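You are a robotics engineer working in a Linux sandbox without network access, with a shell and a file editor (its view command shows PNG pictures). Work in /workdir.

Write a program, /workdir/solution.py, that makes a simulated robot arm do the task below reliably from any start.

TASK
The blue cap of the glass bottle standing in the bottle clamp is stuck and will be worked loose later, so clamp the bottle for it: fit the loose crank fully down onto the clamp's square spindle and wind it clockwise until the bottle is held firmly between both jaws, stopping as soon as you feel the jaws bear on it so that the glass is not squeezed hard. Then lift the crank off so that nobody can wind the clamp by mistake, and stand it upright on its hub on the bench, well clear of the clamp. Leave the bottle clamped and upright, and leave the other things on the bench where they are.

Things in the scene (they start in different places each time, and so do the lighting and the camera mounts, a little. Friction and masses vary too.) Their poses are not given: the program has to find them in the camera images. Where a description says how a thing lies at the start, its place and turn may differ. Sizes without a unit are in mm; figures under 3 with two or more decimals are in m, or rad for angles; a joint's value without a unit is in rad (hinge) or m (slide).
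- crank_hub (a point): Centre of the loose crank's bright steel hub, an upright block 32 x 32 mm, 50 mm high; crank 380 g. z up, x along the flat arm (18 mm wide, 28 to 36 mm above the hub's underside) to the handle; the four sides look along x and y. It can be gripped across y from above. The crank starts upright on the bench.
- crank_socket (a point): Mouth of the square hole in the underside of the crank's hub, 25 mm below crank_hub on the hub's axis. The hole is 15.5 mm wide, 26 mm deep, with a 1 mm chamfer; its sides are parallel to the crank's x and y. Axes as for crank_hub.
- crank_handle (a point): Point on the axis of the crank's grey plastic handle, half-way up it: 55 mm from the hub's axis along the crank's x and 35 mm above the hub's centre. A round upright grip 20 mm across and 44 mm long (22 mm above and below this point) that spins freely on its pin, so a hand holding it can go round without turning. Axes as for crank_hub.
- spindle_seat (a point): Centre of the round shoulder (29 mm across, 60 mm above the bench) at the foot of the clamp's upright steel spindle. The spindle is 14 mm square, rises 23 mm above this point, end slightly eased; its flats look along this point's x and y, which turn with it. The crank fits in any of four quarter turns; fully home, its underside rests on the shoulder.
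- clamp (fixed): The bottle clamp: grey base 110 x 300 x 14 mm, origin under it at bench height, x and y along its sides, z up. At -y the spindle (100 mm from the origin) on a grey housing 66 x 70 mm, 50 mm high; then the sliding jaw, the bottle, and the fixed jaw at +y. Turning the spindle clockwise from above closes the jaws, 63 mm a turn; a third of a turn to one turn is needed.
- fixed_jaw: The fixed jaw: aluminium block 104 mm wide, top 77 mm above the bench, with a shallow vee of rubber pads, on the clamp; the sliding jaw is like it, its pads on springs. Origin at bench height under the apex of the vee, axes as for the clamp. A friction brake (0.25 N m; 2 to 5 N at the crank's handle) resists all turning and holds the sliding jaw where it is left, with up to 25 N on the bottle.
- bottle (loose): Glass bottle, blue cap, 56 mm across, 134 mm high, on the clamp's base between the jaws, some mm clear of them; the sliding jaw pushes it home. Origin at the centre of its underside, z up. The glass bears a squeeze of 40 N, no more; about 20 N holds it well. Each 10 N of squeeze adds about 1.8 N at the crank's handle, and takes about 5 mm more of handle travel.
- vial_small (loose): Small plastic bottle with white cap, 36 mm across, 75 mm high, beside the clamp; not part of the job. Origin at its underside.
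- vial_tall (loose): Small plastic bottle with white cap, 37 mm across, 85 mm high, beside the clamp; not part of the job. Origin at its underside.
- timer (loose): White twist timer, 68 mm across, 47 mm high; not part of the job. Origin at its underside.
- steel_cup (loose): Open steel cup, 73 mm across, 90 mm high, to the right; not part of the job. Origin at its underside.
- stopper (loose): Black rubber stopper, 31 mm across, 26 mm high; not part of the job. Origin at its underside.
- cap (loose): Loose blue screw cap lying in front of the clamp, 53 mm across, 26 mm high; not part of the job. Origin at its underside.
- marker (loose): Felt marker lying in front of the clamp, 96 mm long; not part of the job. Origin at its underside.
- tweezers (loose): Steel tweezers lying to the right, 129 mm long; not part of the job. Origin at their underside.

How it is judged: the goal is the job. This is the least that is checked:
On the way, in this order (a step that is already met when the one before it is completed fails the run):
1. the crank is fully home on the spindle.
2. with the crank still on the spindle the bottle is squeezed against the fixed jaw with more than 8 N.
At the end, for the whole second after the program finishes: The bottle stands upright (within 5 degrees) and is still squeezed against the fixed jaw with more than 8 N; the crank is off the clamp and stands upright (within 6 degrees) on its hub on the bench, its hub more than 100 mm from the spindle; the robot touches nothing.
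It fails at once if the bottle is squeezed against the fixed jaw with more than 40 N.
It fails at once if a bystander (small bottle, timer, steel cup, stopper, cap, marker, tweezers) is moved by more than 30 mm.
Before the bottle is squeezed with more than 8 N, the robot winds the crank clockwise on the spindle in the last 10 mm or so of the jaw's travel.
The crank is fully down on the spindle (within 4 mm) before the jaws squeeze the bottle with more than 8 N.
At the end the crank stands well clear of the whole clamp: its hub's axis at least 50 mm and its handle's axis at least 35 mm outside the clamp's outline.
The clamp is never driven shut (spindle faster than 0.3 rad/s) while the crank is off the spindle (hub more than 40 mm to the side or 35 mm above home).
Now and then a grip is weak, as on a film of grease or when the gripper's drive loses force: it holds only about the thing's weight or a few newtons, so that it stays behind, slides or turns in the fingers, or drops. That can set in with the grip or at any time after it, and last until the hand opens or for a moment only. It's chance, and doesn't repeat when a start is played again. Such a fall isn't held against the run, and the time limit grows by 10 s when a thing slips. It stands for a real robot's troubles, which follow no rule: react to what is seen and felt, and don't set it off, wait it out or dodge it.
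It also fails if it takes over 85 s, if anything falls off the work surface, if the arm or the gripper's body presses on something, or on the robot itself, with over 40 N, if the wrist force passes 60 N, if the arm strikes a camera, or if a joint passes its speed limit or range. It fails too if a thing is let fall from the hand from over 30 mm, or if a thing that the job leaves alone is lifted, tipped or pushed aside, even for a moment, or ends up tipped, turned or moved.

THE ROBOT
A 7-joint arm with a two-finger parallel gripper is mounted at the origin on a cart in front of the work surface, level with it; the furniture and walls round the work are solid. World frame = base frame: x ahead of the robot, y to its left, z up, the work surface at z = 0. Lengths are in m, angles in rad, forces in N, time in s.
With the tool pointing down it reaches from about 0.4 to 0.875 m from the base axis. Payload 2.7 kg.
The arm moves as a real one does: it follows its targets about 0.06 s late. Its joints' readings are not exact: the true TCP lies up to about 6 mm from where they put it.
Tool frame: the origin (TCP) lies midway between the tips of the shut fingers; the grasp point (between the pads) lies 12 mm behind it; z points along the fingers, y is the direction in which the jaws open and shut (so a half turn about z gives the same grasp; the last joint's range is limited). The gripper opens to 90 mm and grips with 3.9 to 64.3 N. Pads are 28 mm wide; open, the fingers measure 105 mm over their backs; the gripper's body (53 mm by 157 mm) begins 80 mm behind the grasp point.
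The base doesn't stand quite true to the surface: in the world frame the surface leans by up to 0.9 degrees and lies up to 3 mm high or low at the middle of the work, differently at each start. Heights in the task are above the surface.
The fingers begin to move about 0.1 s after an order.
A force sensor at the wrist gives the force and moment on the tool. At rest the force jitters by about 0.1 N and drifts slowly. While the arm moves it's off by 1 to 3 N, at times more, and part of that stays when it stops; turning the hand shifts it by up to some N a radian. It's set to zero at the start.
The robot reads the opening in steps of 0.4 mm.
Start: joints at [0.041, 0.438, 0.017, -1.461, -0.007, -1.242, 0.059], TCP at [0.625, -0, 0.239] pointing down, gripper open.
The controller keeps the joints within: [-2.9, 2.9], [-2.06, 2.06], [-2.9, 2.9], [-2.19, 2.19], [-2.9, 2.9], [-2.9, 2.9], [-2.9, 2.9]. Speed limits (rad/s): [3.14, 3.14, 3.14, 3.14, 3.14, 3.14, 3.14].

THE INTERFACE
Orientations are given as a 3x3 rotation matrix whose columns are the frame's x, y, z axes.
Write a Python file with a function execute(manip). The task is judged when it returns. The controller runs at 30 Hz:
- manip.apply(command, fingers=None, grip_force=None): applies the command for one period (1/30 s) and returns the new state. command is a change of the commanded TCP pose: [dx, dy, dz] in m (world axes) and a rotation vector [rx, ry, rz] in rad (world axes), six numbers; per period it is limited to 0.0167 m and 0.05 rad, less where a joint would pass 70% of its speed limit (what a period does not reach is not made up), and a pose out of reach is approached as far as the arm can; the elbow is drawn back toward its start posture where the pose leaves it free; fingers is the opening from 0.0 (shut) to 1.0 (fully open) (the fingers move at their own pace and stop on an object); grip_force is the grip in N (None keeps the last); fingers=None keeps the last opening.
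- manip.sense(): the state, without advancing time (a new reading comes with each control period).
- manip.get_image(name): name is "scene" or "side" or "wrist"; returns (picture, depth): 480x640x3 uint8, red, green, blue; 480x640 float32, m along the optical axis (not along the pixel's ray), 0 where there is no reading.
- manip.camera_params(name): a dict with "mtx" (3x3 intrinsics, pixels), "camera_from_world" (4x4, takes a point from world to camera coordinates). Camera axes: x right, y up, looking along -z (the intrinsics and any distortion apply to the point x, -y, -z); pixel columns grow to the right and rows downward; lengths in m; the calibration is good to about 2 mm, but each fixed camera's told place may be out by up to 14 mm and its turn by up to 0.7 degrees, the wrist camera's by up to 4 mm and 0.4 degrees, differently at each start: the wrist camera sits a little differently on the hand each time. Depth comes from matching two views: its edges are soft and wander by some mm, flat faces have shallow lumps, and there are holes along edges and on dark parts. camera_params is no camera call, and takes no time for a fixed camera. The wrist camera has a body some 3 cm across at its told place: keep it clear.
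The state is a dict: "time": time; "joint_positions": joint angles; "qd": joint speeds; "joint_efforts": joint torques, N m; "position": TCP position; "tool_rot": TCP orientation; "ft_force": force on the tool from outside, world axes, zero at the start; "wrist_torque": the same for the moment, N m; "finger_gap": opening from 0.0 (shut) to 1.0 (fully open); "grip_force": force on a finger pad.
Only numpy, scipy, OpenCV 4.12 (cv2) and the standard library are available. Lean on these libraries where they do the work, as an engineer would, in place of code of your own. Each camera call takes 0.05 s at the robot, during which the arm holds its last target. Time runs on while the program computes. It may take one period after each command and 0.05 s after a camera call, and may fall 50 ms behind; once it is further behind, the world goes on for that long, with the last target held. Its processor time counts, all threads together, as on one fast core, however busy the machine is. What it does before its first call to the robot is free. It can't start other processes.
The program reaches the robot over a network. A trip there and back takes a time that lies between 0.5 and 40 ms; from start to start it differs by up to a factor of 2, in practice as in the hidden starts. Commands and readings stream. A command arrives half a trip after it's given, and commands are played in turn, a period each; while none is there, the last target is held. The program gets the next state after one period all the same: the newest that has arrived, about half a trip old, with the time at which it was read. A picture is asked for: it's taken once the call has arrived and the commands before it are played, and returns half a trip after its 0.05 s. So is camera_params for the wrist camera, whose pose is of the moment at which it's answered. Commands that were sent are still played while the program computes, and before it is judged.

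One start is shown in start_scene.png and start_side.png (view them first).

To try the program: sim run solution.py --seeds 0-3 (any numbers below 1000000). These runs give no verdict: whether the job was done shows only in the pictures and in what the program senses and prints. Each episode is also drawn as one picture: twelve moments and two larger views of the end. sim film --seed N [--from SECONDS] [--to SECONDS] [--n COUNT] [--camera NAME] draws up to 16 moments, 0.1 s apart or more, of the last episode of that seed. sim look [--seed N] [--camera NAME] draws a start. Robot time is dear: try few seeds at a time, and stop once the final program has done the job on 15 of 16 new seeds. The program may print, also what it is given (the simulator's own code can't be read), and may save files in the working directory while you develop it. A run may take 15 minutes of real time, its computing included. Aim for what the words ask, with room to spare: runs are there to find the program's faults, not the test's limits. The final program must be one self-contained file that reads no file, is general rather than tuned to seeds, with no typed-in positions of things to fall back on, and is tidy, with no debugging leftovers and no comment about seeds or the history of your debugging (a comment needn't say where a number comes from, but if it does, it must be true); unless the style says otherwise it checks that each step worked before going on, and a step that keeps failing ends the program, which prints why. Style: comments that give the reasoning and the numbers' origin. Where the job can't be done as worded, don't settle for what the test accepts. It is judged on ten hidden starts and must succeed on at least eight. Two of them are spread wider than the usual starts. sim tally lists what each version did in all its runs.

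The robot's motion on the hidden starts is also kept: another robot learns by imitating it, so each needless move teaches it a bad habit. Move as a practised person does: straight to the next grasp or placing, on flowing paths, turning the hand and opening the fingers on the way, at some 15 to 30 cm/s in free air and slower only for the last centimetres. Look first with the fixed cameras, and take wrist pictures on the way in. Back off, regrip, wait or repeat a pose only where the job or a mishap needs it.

View /workdir/start_scene.png

View /workdir/start_side.png

```bash
cd /workdir; ls -la; sim --help; sim run --help; sim look --help; sim film --help; nproc; python3 -c "import matplotlib; print(matplotlib.__version__)"
```

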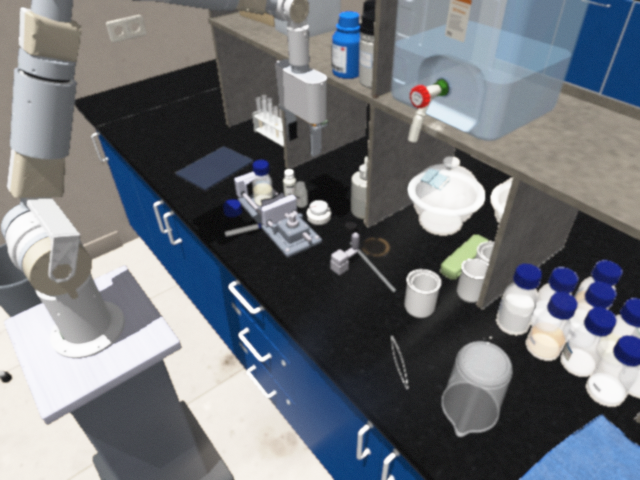

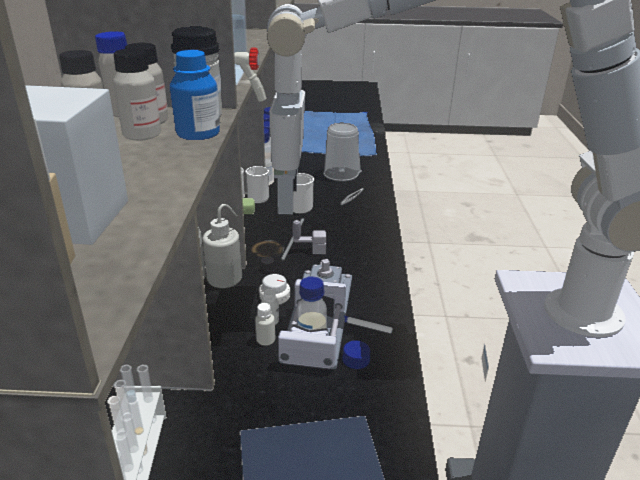

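```text
total 972
drwxr-xr-x  3 agent agent   4096 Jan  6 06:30 .
drwxr-xr-x 23 root  root    4096 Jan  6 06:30 ..
drwxr-xr-x  2 agent agent   4096 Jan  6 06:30 pics
-rw-r--r--  1 agent agent 462674 Jan  1  1970 start_scene.png
-rw-r--r--  1 agent agent 518365 Jan  1  1970 start_side.png
usage: sim [-h] {run,look,film,tally} ...

positional arguments:
  {run,look,film,tally}

options:
  -h, --help            show this help message and exit
usage: sim run [-h] [--seeds SEEDS] [--film] program

positional arguments:
  program

options:
  -h, --help     show this help message and exit
  --seeds SEEDS
  --film
usage: sim look [-h] [--seed SEED] [--camera CAMERA]

options:
  -h, --help       show this help message and exit
  --seed SEED
  --camera CAMERA
usage: sim film [-h] [--seed SEED] [--from START] [--to STOP] [--n N]
                [--camera CAMERA]

options:
  -h, --help       show this help message and exit
  --seed SEED
  --from START
  --to STOP
  --n N
  --camera CAMERA
4
Traceback (most recent call last):
  File "<string>", line 1, in <module>
    import matplotlib; print(matplotlib.__version__)
    ^^^^^^^^^^^^^^^^^
ModuleNotFoundError: No module named 'matplotlib'
```

```bash
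cd /workdir; mkdir -p d; cat > cap.py <<'E'
import numpy as np, pickle, time, os
def execute(m):
    out={'s':m.sense()}
    for c in ('scene','side','wrist'):
        out[c]=(m.get_image(c),m.camera_params(c))
    print(out['s']); 
    for c in ('scene','side','wrist'): print(c,out[c][1])
    n=len(os.listdir('/workdir/d'))
    pickle.dump(out,open('/workdir/d/c%d.pkl'%n,'wb'))
    print(n, m.sense()['time'])
E
sim run cap.py --seeds 0-5; ls d pics; python3 -V
```

```text
seed 0: ran (1.47 s)
  peaks (forces smoothed over 0.04 s; joint_speed as a share of its limit): {'wrist_N': 0.01, 'joint_speed': 0.0}
  printed:
    {'time': 0.0, 'joint_positions': array([ 0.04109156,  0.4392786 ,  0.01660362, -1.46225234, -0.00726653,
           -1.24185617,  0.05853627]), 'qd': array([-0.00078841, -0.00044839, -0.000841  , -0.00041514,  0.00044459,
            0.00142985,  0.00019402]), 'joint_efforts': array([-2.71762397e-01, -2.85252664e+01, -1.16558666e+00,  1.14461678e+01,
           -5.75762769e-01,  2.29844813e-02,  3.06957850e-02]), 'position': array([6.24571519e-01, 5.10823671e-05, 2.37610061e-01]), 'tool_rot': array([[ 9.99998483e-01, -5.77881066e-05, -1.74088179e-03],
           [-5.76374582e-05, -9.99999995e-01,  8.65857810e-05],
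           [-1.74088678e-03, -8.64853096e-05, -9.99998481e-01]]), 'ft_force': array([0., 0., 0.]), 'wrist_torque': array([-0.00425998, -0.00275551, -0.00640769]), 'grip_force': 0.0, 'finger_gap': 1.0020535714285712}
    scene {'mtx': array([[492.19601178,   0.        , 318.7712943 ],
           [  0.        , 492.19601178, 241.68997061],
           [  0.        ,   0.        ,   1.        ]]), 'camera_from_world': array([[ 0.79915967, -0.59997605, -0.03704813, -0.52067843],
           [ 0.40404528,  0.49050544,  0.77210869, -0.20501075],
           [-0.44507441, -0.63200725,  0.63440966, -1.14337315],
           [ 0.        ,  0.        ,  0.        ,  1.        ]])}
    side {'mtx': array([[579.09047628,   0.        , 315.23233718],
           [  0.        , 579.09047628, 244.61271393],
           [  0.        ,   0.        ,   1.        ]]), 'camera_from_world': array([[-9.99958232e-01, -7.44824579e-03, -5.29695819e-03,
             5.51201920e-01],
           [-5.49458568e-04, -5.29516697e-01,  8.48299337e-01,
            -1.27755975e-01],
           [-9.12316977e-03,  8.48266816e-01,  5.29490487e-01,
            -1.23545788e+00],
           [ 0.00000000e+00,  0.00000000e+00,  0.00000000e+00,
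             1.00000000e+00]])}
    wrist {'mtx': array([[396.3160966 ,   0.        , 327.14414666],
           [  0.        , 396.3160966 , 242.15902091],
           [  0.        ,   0.        ,   1.        ]]), 'camera_from_world': array([[-1.10170917e-03, -9.99999374e-01,  1.93447814e-04,
             7.13313411e-03],
           [ 9.71699159e-01, -1.11622666e-03, -2.36219176e-01,
            -5.76277988e-01],
           [ 2.36219244e-01, -7.22717555e-05,  9.71699780e-01,
            -5.69072577e-01],
           [ 0.00000000e+00,  0.00000000e+00,  0.00000000e+00,
             1.00000000e+00]])}
    1 0.175
seed 1: ran (1.47 s)
  peaks (forces smoothed over 0.04 s; joint_speed as a share of its limit): {'wrist_N': 0.01, 'joint_speed': 0.0}
  printed:
    {'time': 0.0, 'joint_positions': array([ 0.04110641,  0.43928835,  0.01656375, -1.46227598, -0.00726322,
           -1.24180251,  0.05848998]), 'qd': array([-8.28334500e-04,  7.77537398e-05,  9.63315768e-04,  8.72020205e-04,
            6.37803208e-04,  8.40065398e-04,  4.55549299e-04]), 'joint_efforts': array([ -0.0779809 , -28.10986119,  -1.0078209 ,  11.55593496,
            -0.53077465,   0.0642064 ,   0.03030074]), 'position': array([6.24575285e-01, 3.88634276e-05, 2.37595741e-01]), 'tool_rot': array([[ 9.99998520e-01, -3.36418979e-05, -1.72014688e-03],
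           [-3.35142940e-05, -9.99999997e-01,  7.42107583e-05],
           [-1.72014937e-03, -7.41529990e-05, -9.99998518e-01]]), 'ft_force': array([0., 0., 0.]), 'wrist_torque': array([ 0.00632317, -0.01446712,  0.00428024]), 'grip_force': 0.0, 'finger_gap': 1.0020535714285712}
    scene {'mtx': array([[492.19601178,   0.        , 318.7712943 ],
           [  0.        , 492.19601178, 241.68997061],
           [  0.        ,   0.        ,   1.        ]]), 'camera_from_world': array([[ 0.80546017, -0.59249976, -0.01334015, -0.54135201],
           [ 0.38802906,  0.51021606,  0.76753698, -0.21385528],
           [-0.44795912, -0.62339683,  0.64086584, -1.11348093],
           [ 0.        ,  0.        ,  0.        ,  1.        ]])}
    side {'mtx': array([[579.09047628,   0.        , 315.23233718],
           [  0.        , 579.09047628, 244.61271393],
           [  0.        ,   0.        ,   1.        ]]), 'camera_from_world': array([[-0.99989856,  0.01131523,  0.00865054,  0.54906238],
           [ 0.00130793, -0.53183819,  0.84684499, -0.12883517],
           [ 0.01418293,  0.8467704 ,  0.53176944, -1.26402387],
           [ 0.        ,  0.        ,  0.        ,  1.        ]])}
    wrist {'mtx': array([[396.3160966 ,   0.        , 327.14414666],
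           [  0.        , 396.3160966 , 242.15902091],
           [  0.        ,   0.        ,   1.        ]]), 'camera_from_world': array([[-1.11653656e-03, -9.99999357e-01,  2.00468884e-04,
             7.13057295e-03],
           [ 9.71699863e-01, -1.13229314e-03, -2.36216204e-01,
            -5.76274851e-01],
           [ 2.36216279e-01, -6.89484400e-05,  9.71700502e-01,
            -5.69076373e-01],
           [ 0.00000000e+00,  0.00000000e+00,  0.00000000e+00,
             1.00000000e+00]])}
    0 0.1667
seed 2: ran (1.47 s)
  peaks (forces smoothed over 0.04 s; joint_speed as a share of its limit): {'wrist_N': 0.01, 'joint_speed': 0.0}
  printed:
    {'time': 0.0, 'joint_positions': array([ 0.0411481 ,  0.43930403,  0.01658827, -1.46224355, -0.00728427,
           -1.24177414,  0.0585056 ]), 'qd': array([ 5.98804218e-04,  2.84250532e-04,  2.48541952e-04, -2.50893679e-04,
            5.86210232e-04, -4.78699596e-04,  8.24125074e-05]), 'joint_efforts': array([-3.17410368e-01, -2.86142450e+01, -1.23167022e+00,  1.53852149e+01,
           -5.69998277e-01,  1.85085050e-02, -5.38604755e-03]), 'position': array([6.24601888e-01, 7.37672793e-05, 2.37599114e-01]), 'tool_rot': array([[ 9.99998598e-01,  2.12202711e-05, -1.67437648e-03],
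           [ 2.13332649e-05, -9.99999997e-01,  6.74662932e-05],
           [-1.67437505e-03, -6.75019185e-05, -9.99998596e-01]]), 'ft_force': array([0., 0., 0.]), 'wrist_torque': array([ 0.00159247,  0.00830801, -0.00452485]), 'grip_force': 0.0, 'finger_gap': 1.0020535714285712}
    scene {'mtx': array([[492.19601178,   0.        , 318.7712943 ],
           [  0.        , 492.19601178, 241.68997061],
           [  0.        ,   0.        ,   1.        ]]), 'camera_from_world': array([[ 0.80965485, -0.58688778, -0.00466496, -0.52589428],
           [ 0.37416521,  0.51003211,  0.77451123, -0.18318083],
           [-0.4521719 , -0.62883224,  0.63254296, -1.13677591],
           [ 0.        ,  0.        ,  0.        ,  1.        ]])}
    side {'mtx': array([[579.09047628,   0.        , 315.23233718],
           [  0.        , 579.09047628, 244.61271393],
           [  0.        ,   0.        ,   1.        ]]), 'camera_from_world': array([[-0.99960802, -0.00226174, -0.02790519,  0.58660417],
           [-0.0221285 , -0.54676498,  0.83699366, -0.10523312],
           [-0.01715064,  0.83728307,  0.54650061, -1.2456249 ],
           [ 0.        ,  0.        ,  0.        ,  1.        ]])}
    wrist {'mtx': array([[396.3160966 ,   0.        , 327.14414666],
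           [  0.        , 396.3160966 , 242.15902091],
           [  0.        ,   0.        ,   1.        ]]), 'camera_from_world': array([[-1.09825777e-03, -9.99999379e-01,  1.91121222e-04,
             7.13717619e-03],
           [ 9.71701267e-01, -1.11232400e-03, -2.36210523e-01,
            -5.76287200e-01],
           [ 2.36210589e-01, -7.37073087e-05,  9.71701884e-01,
            -5.69069545e-01],
           [ 0.00000000e+00,  0.00000000e+00,  0.00000000e+00,
             1.00000000e+00]])}
    3 0.1667
seed 3: ran (1.47 s)
  peaks (forces smoothed over 0.04 s; joint_speed as a share of its limit): {'wrist_N': 0.01, 'joint_speed': 0.0}
  printed:
    {'time': 0.0, 'joint_positions': array([ 0.04111424,  0.43927742,  0.01656159, -1.46224635, -0.00723169,
           -1.24179781,  0.05851301]), 'qd': array([ 7.97708913e-05,  7.49585084e-04, -1.02072332e-04, -6.57838534e-04,
            4.75097312e-05,  1.78479573e-04, -1.03302915e-05]), 'joint_efforts': array([-3.39178820e-02, -3.71740028e+01, -1.15537543e+00,  1.52868792e+01,
           -5.54428262e-01,  1.12667079e-02,  3.72130936e-02]), 'position': array([6.24589890e-01, 5.31627223e-05, 2.37613502e-01]), 'tool_rot': array([[ 9.99998593e-01, -6.12390927e-05, -1.67665664e-03],
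           [-6.10623585e-05, -9.99999993e-01,  1.05459718e-04],
           [-1.67666309e-03, -1.05357189e-04, -9.99998589e-01]]), 'ft_force': array([0., 0., 0.]), 'wrist_torque': array([-0.00420834, -0.00585036, -0.00894621]), 'grip_force': 0.0, 'finger_gap': 1.0020535714285712}
    scene {'mtx': array([[492.19601178,   0.        , 318.7712943 ],
           [  0.        , 492.19601178, 241.68997061],
           [  0.        ,   0.        ,   1.        ]]), 'camera_from_world': array([[ 0.8276099 , -0.56030579,  0.03345559, -0.52435736],
           [ 0.33181236,  0.53644232,  0.77597049, -0.17201405],
           [-0.45272775, -0.63109988,  0.62988136, -1.12470276],
           [ 0.        ,  0.        ,  0.        ,  1.        ]])}
    side {'mtx': array([[579.09047628,   0.        , 315.23233718],
           [  0.        , 579.09047628, 244.61271393],
           [  0.        ,   0.        ,   1.        ]]), 'camera_from_world': array([[-0.99932717, -0.03617603,  0.00604179,  0.55844571],
           [ 0.02453113, -0.53679901,  0.84335346, -0.13309422],
           [-0.02726595,  0.84293423,  0.53732527, -1.23836851],
           [ 0.        ,  0.        ,  0.        ,  1.        ]])}
    wrist {'mtx': array([[396.3160966 ,   0.        , 327.14414666],
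           [  0.        , 396.3160966 , 242.15902091],
           [  0.        ,   0.        ,   1.        ]]), 'camera_from_world': array([[-1.11153924e-03, -9.99999363e-01,  1.94824454e-04,
             7.13248569e-03],
           [ 9.71708358e-01, -1.12610658e-03, -2.36181285e-01,
            -5.76297783e-01],
           [ 2.36181354e-01, -7.32122152e-05,  9.71708991e-01,
            -5.69068647e-01],
           [ 0.00000000e+00,  0.00000000e+00,  0.00000000e+00,
             1.00000000e+00]])}
    2 0.1667
seed 4: ran (1.47 s)
  peaks (forces smoothed over 0.04 s; joint_speed as a share of its limit): {'wrist_N': 0.01, 'joint_speed': 0.0}
  printed:
    {'time': 0.0, 'joint_positions': array([ 0.04110846,  0.43926146,  0.01657062, -1.46223867, -0.00725978,
           -1.24181396,  0.05846241]), 'qd': array([-2.31539765e-04, -2.56946168e-04, -5.06718740e-04, -1.54308655e-04,
            3.35296113e-04,  7.39935493e-05, -1.87076570e-05]), 'joint_efforts': array([ 3.12007559e-05, -3.62998716e+01, -1.03480708e+00,  1.15022427e+01,
           -5.62515163e-01,  8.98224037e-02, -1.33866199e-02]), 'position': array([6.24589992e-01, 4.58621125e-05, 2.37627413e-01]), 'tool_rot': array([[ 9.99998609e-01,  8.13977959e-07, -1.66776250e-03],
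           [ 9.52236788e-07, -9.99999997e-01,  8.28999977e-05],
           [-1.66776243e-03, -8.29014705e-05, -9.99998606e-01]]), 'ft_force': array([0., 0., 0.]), 'wrist_torque': array([ 0.01661685, -0.01193491,  0.0178446 ]), 'grip_force': 0.0, 'finger_gap': 1.0020535714285712}
    scene {'mtx': array([[492.19601178,   0.        , 318.7712943 ],
           [  0.        , 492.19601178, 241.68997061],
           [  0.        ,   0.        ,   1.        ]]), 'camera_from_world': array([[ 0.80756433, -0.58975325, -0.0055635 , -0.53059293],
           [ 0.39628237,  0.53560492,  0.74571285, -0.19554056],
           [-0.43680674, -0.60441582,  0.66624425, -1.13934293],
           [ 0.        ,  0.        ,  0.        ,  1.        ]])}
    side {'mtx': array([[579.09047628,   0.        , 315.23233718],
           [  0.        , 579.09047628, 244.61271393],
           [  0.        ,   0.        ,   1.        ]]), 'camera_from_world': array([[-0.99846075, -0.04159873,  0.0366835 ,  0.5649676 ],
           [ 0.05304113, -0.5228637 ,  0.85076448, -0.17110978],
           [-0.01621026,  0.85140067,  0.52426532, -1.24678082],
           [ 0.        ,  0.        ,  0.        ,  1.        ]])}
    wrist {'mtx': array([[396.3160966 ,   0.        , 327.14414666],
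           [  0.        , 396.3160966 , 242.15902091],
           [  0.        ,   0.        ,   1.        ]]), 'camera_from_world': array([[-1.11961608e-03, -9.99999353e-01,  1.99892341e-04,
             7.13066141e-03],
           [ 9.71707019e-01, -1.13515146e-03, -2.36186750e-01,
            -5.76283289e-01],
           [ 2.36186824e-01, -7.02016909e-05,  9.71707661e-01,
            -5.69076884e-01],
           [ 0.00000000e+00,  0.00000000e+00,  0.00000000e+00,
             1.00000000e+00]])}
    5 0.1667
seed 5: ran (1.47 s)
  peaks (forces smoothed over 0.04 s; joint_speed as a share of its limit): {'wrist_N': 0.01, 'joint_speed': 0.0}
  printed:
    {'time': 0.0, 'joint_positions': array([ 0.04113059,  0.43927631,  0.01657692, -1.46229155, -0.00724846,
           -1.24183727,  0.05845568]), 'qd': array([-0.00060922, -0.00074146,  0.00050862, -0.00043774,  0.00012022,
           -0.00113842, -0.00043721]), 'joint_efforts': array([-3.88083554e-01, -2.85616185e+01, -1.22331528e+00,  1.13974309e+01,
           -5.98159581e-01,  1.82938354e-02,  4.43008168e-02]), 'position': array([6.24557042e-01, 6.51420733e-05, 2.37595746e-01]), 'tool_rot': array([[ 9.99998452e-01,  3.20697448e-05, -1.75940347e-03],
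           [ 3.22304008e-05, -9.99999995e-01,  9.12844427e-05],
           [-1.75940053e-03, -9.13410077e-05, -9.99998448e-01]]), 'ft_force': array([0., 0., 0.]), 'wrist_torque': array([-0.00140431,  0.00375891,  0.00602557]), 'grip_force': 0.0, 'finger_gap': 1.0020535714285712}
    scene {'mtx': array([[492.19601178,   0.        , 318.7712943 ],
           [  0.        , 492.19601178, 241.68997061],
           [  0.        ,   0.        ,   1.        ]]), 'camera_from_world': array([[ 0.79601835, -0.6049648 , -0.019297  , -0.53196359],
           [ 0.38886978,  0.48672728,  0.78222557, -0.22874464],
           [-0.46382656, -0.63016993,  0.62269638, -1.10304547],
           [ 0.        ,  0.        ,  0.        ,  1.        ]])}
    side {'mtx': array([[579.09047628,   0.        , 315.23233718],
           [  0.        , 579.09047628, 244.61271393],
           [  0.        ,   0.        ,   1.        ]]), 'camera_from_world': array([[-0.99962806,  0.01965441, -0.01890645,  0.55963699],
           [-0.02662039, -0.55259762,  0.83302295, -0.09763649],
           [ 0.00592492,  0.8332164 ,  0.55291529, -1.24692581],
           [ 0.        ,  0.        ,  0.        ,  1.        ]])}
    wrist {'mtx': array([[396.3160966 ,   0.        , 327.14414666],
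           [  0.        , 396.3160966 , 242.15902091],
           [  0.        ,   0.        ,   1.        ]]), 'camera_from_world': array([[-1.09359692e-03, -9.99999384e-01,  1.89579212e-04,
             7.13705158e-03],
           [ 9.71699260e-01, -1.10743017e-03, -2.36218800e-01,
            -5.76279371e-01],
           [ 2.36218865e-01, -7.41141718e-05,  9.71699873e-01,
            -5.69071437e-01],
           [ 0.00000000e+00,  0.00000000e+00,  0.00000000e+00,
             1.00000000e+00]])}
    4 0.1667
6 run
d:
c0.pkl
c1.pkl
c2.pkl
c3.pkl
c4.pkl
c5.pkl

pics:
Python 3.13.15
```

```bash
cd /workdir; cat > v.py <<'E'
import numpy as np, pickle, cv2
def cloud(dep,p):
    K=p['mtx'];T=np.linalg.inv(p['camera_from_world'])
    v,u=np.mgrid[:480,:640]
    c=np.stack([(u-K[0,2])/K[0,0]*dep,-(v-K[1,2])/K[1,1]*dep,-dep],-1)
    return c@T[:3,:3].T+T[:3,3]
def hcol(P,dep,lo=-.01,hi=.14):
    h=cv2.applyColorMap((np.clip((P[...,2]-lo)/(hi-lo),0,1)*255).astype(np.uint8),cv2.COLORMAP_TURBO);h[dep==0]=0;return h
if __name__=='__main__':
  rows=[]
  for i in range(6):
    o=pickle.load(open(f'd/c{i}.pkl','rb'))
    (im,dep),p=o['wrist']
    rows.append(np.hstack([im[...,::-1],hcol(cloud(dep,p),dep)]))
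  cv2.imwrite('a.png',np.vstack(rows[:3]));cv2.imwrite('b.png',np.vstack(rows[3:]))
  o=pickle.load(open(f'd/c0.pkl','rb'));rows=[]
  for c in('scene','side'):
    (im,dep),p=o[c]
    rows.append(np.hstack([im[...,::-1],hcol(cloud(dep,p),dep)]))
  cv2.imwrite('c.png',np.vstack(rows))
E
python3 v.py
```

View /workdir/a.png

View /workdir/b.png

View /workdir/c.png

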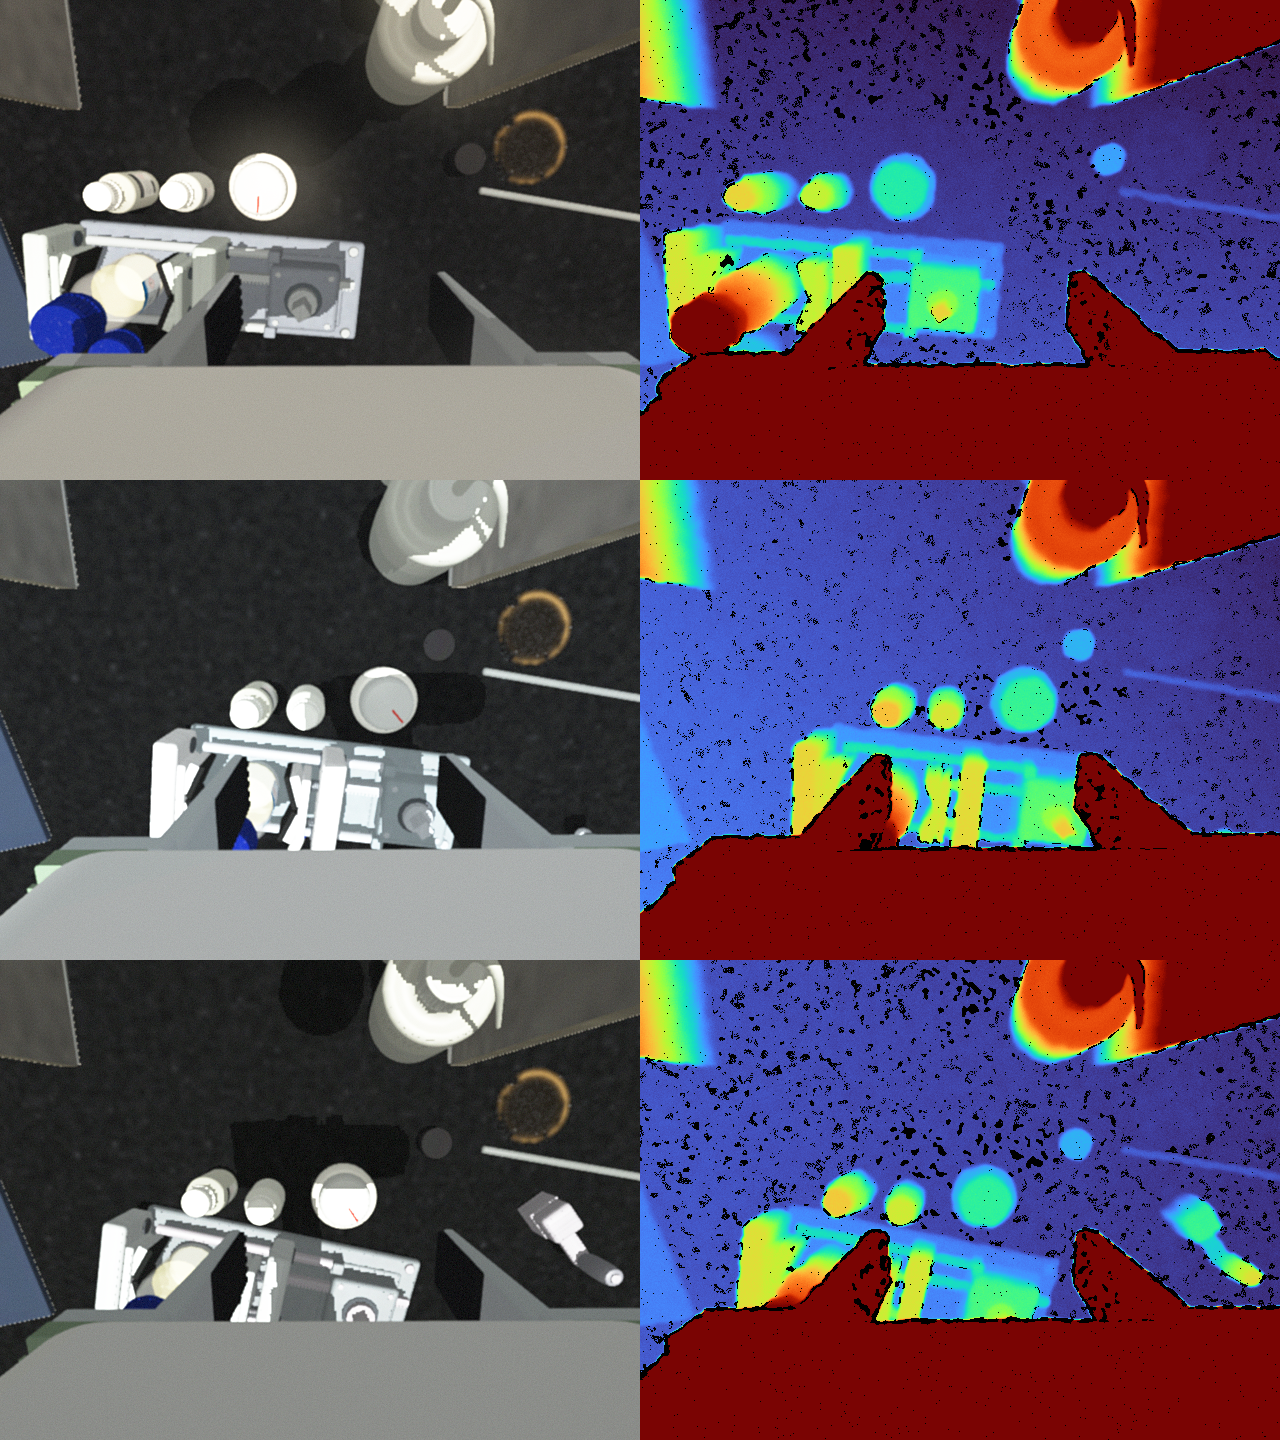

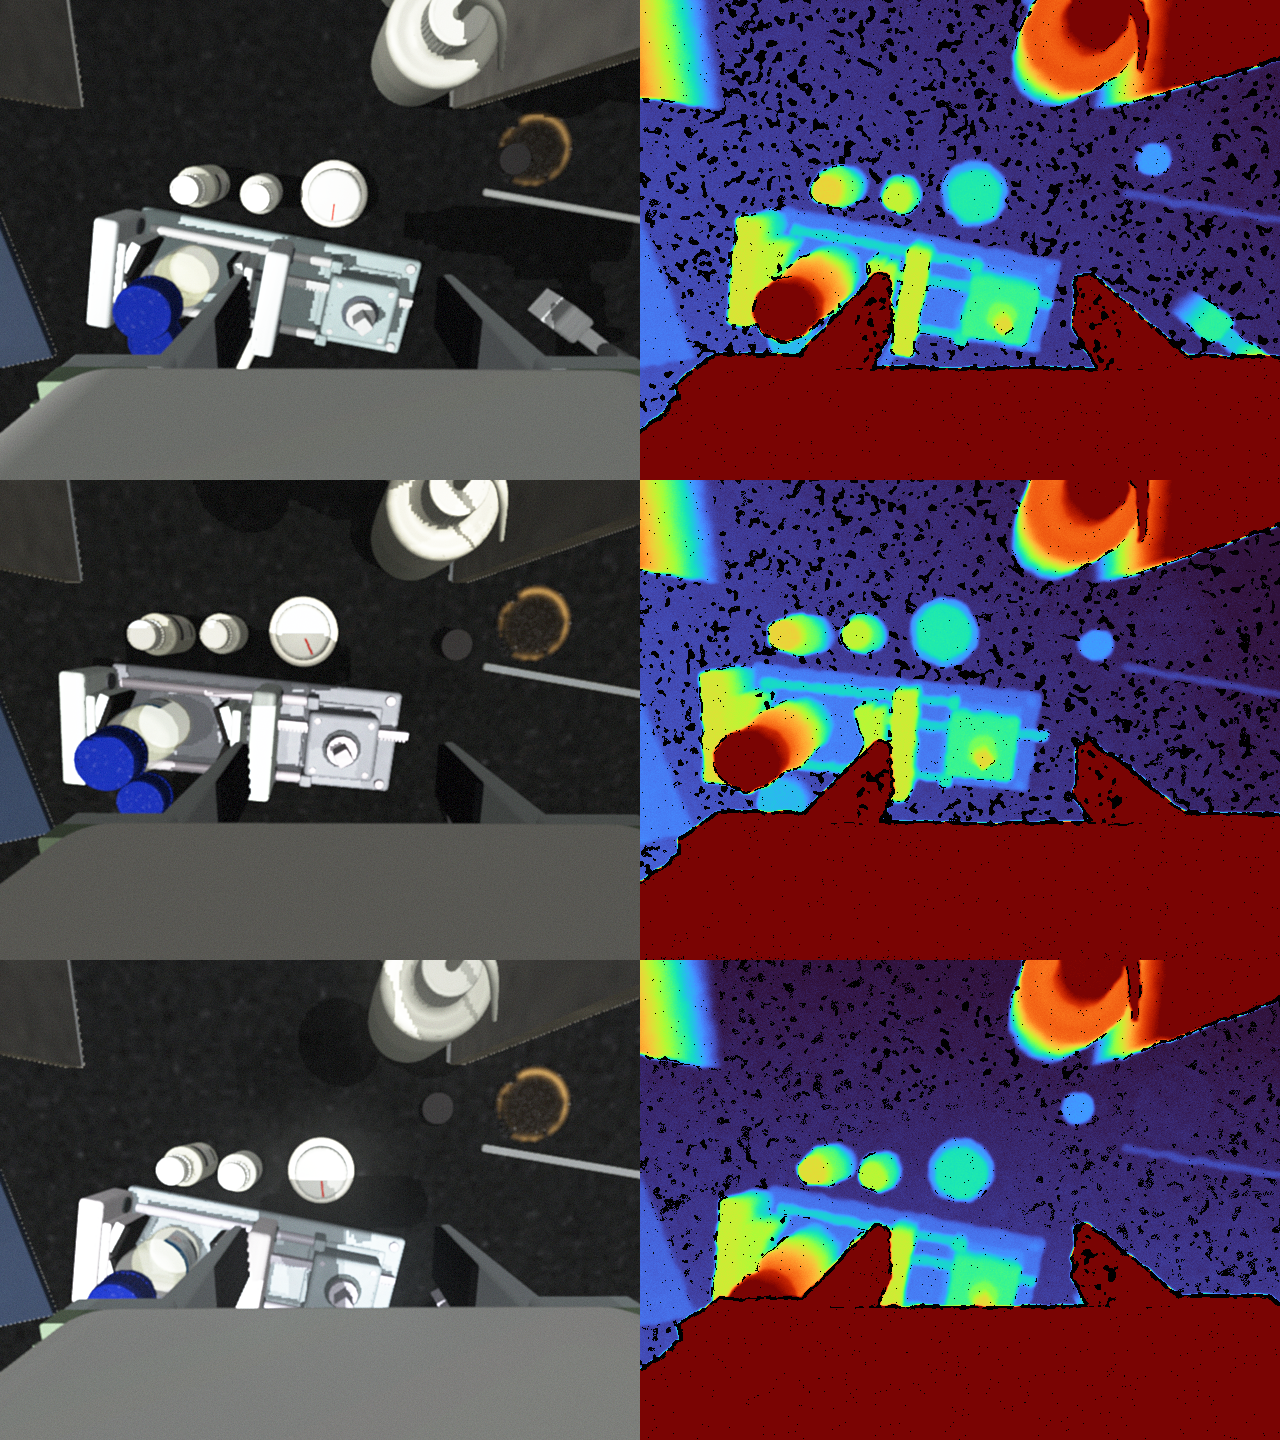

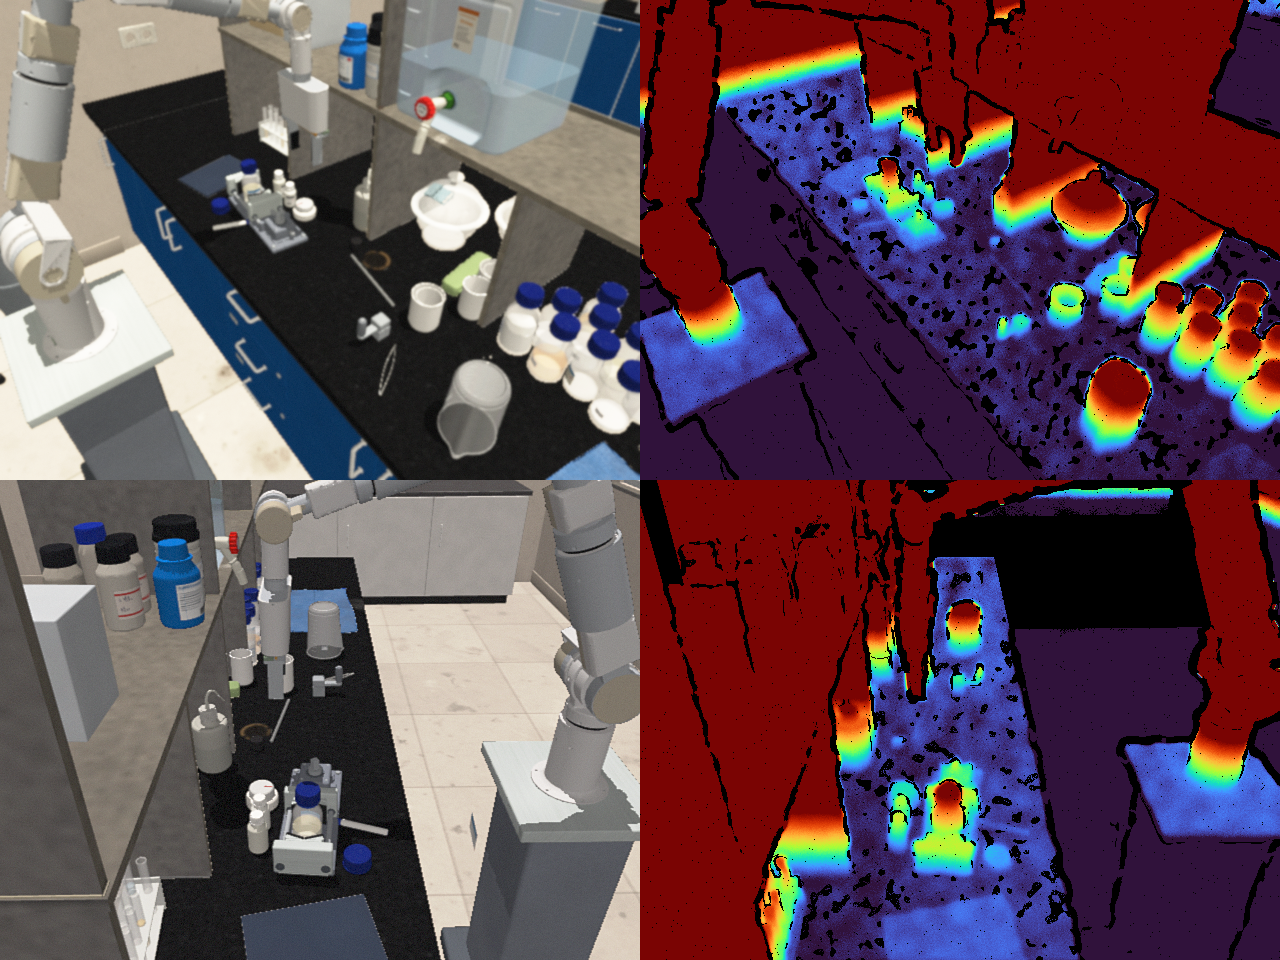

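```bash
cd /workdir; cat > v2.py <<'E'
from v import *
def top(P,ok,im=None,res=.002,hi=.14):
    ok=ok&(P[...,2]<.2)&(P[...,2]>-.03)
    Q=P[ok];i=((.9-Q[:,0])/res).astype(int);j=((.45-Q[:,1])/res).astype(int)
    H,W=int(.6/res),int(1./res);k=(i>=0)&(i<H)&(j>=0)&(j<W)
    M=np.full((H,W),-1.);np.maximum.at(M,(i[k],j[k]),Q[k,2])
    h=cv2.applyColorMap((np.clip((M+.01)/(hi+.01),0,1)*255).astype(np.uint8),cv2.COLORMAP_TURBO);h[M==-1]=0
    for x in np.arange(.3,.9,.1): h[int((.9-x)/res)-1,::4]=255
    for y in np.arange(-.5,.45,.1): h[::4,int((.45-y)/res)-1]=255
    return h
rows=[]
for i in range(6):
    o=pickle.load(open(f'd/c{i}.pkl','rb'));r=[]
    for c in('scene','side','wrist'):
        (im,dep),p=o[c];r.append(top(cloud(dep,p),dep>0))
        if i==0: print(c,np.linalg.inv(p['camera_from_world'])[:3,3])
    rows.append(np.hstack(r))
cv2.imwrite('a.png',np.vstack(rows))
E
python3 v2.py
```

View /workdir/a.png

```text
scene [ 0.02022561 -0.90577902  0.87051201]
side [0.56710275 0.99560577 0.77652301]
wrist [0.69439926 0.00643882 0.41684491]
```

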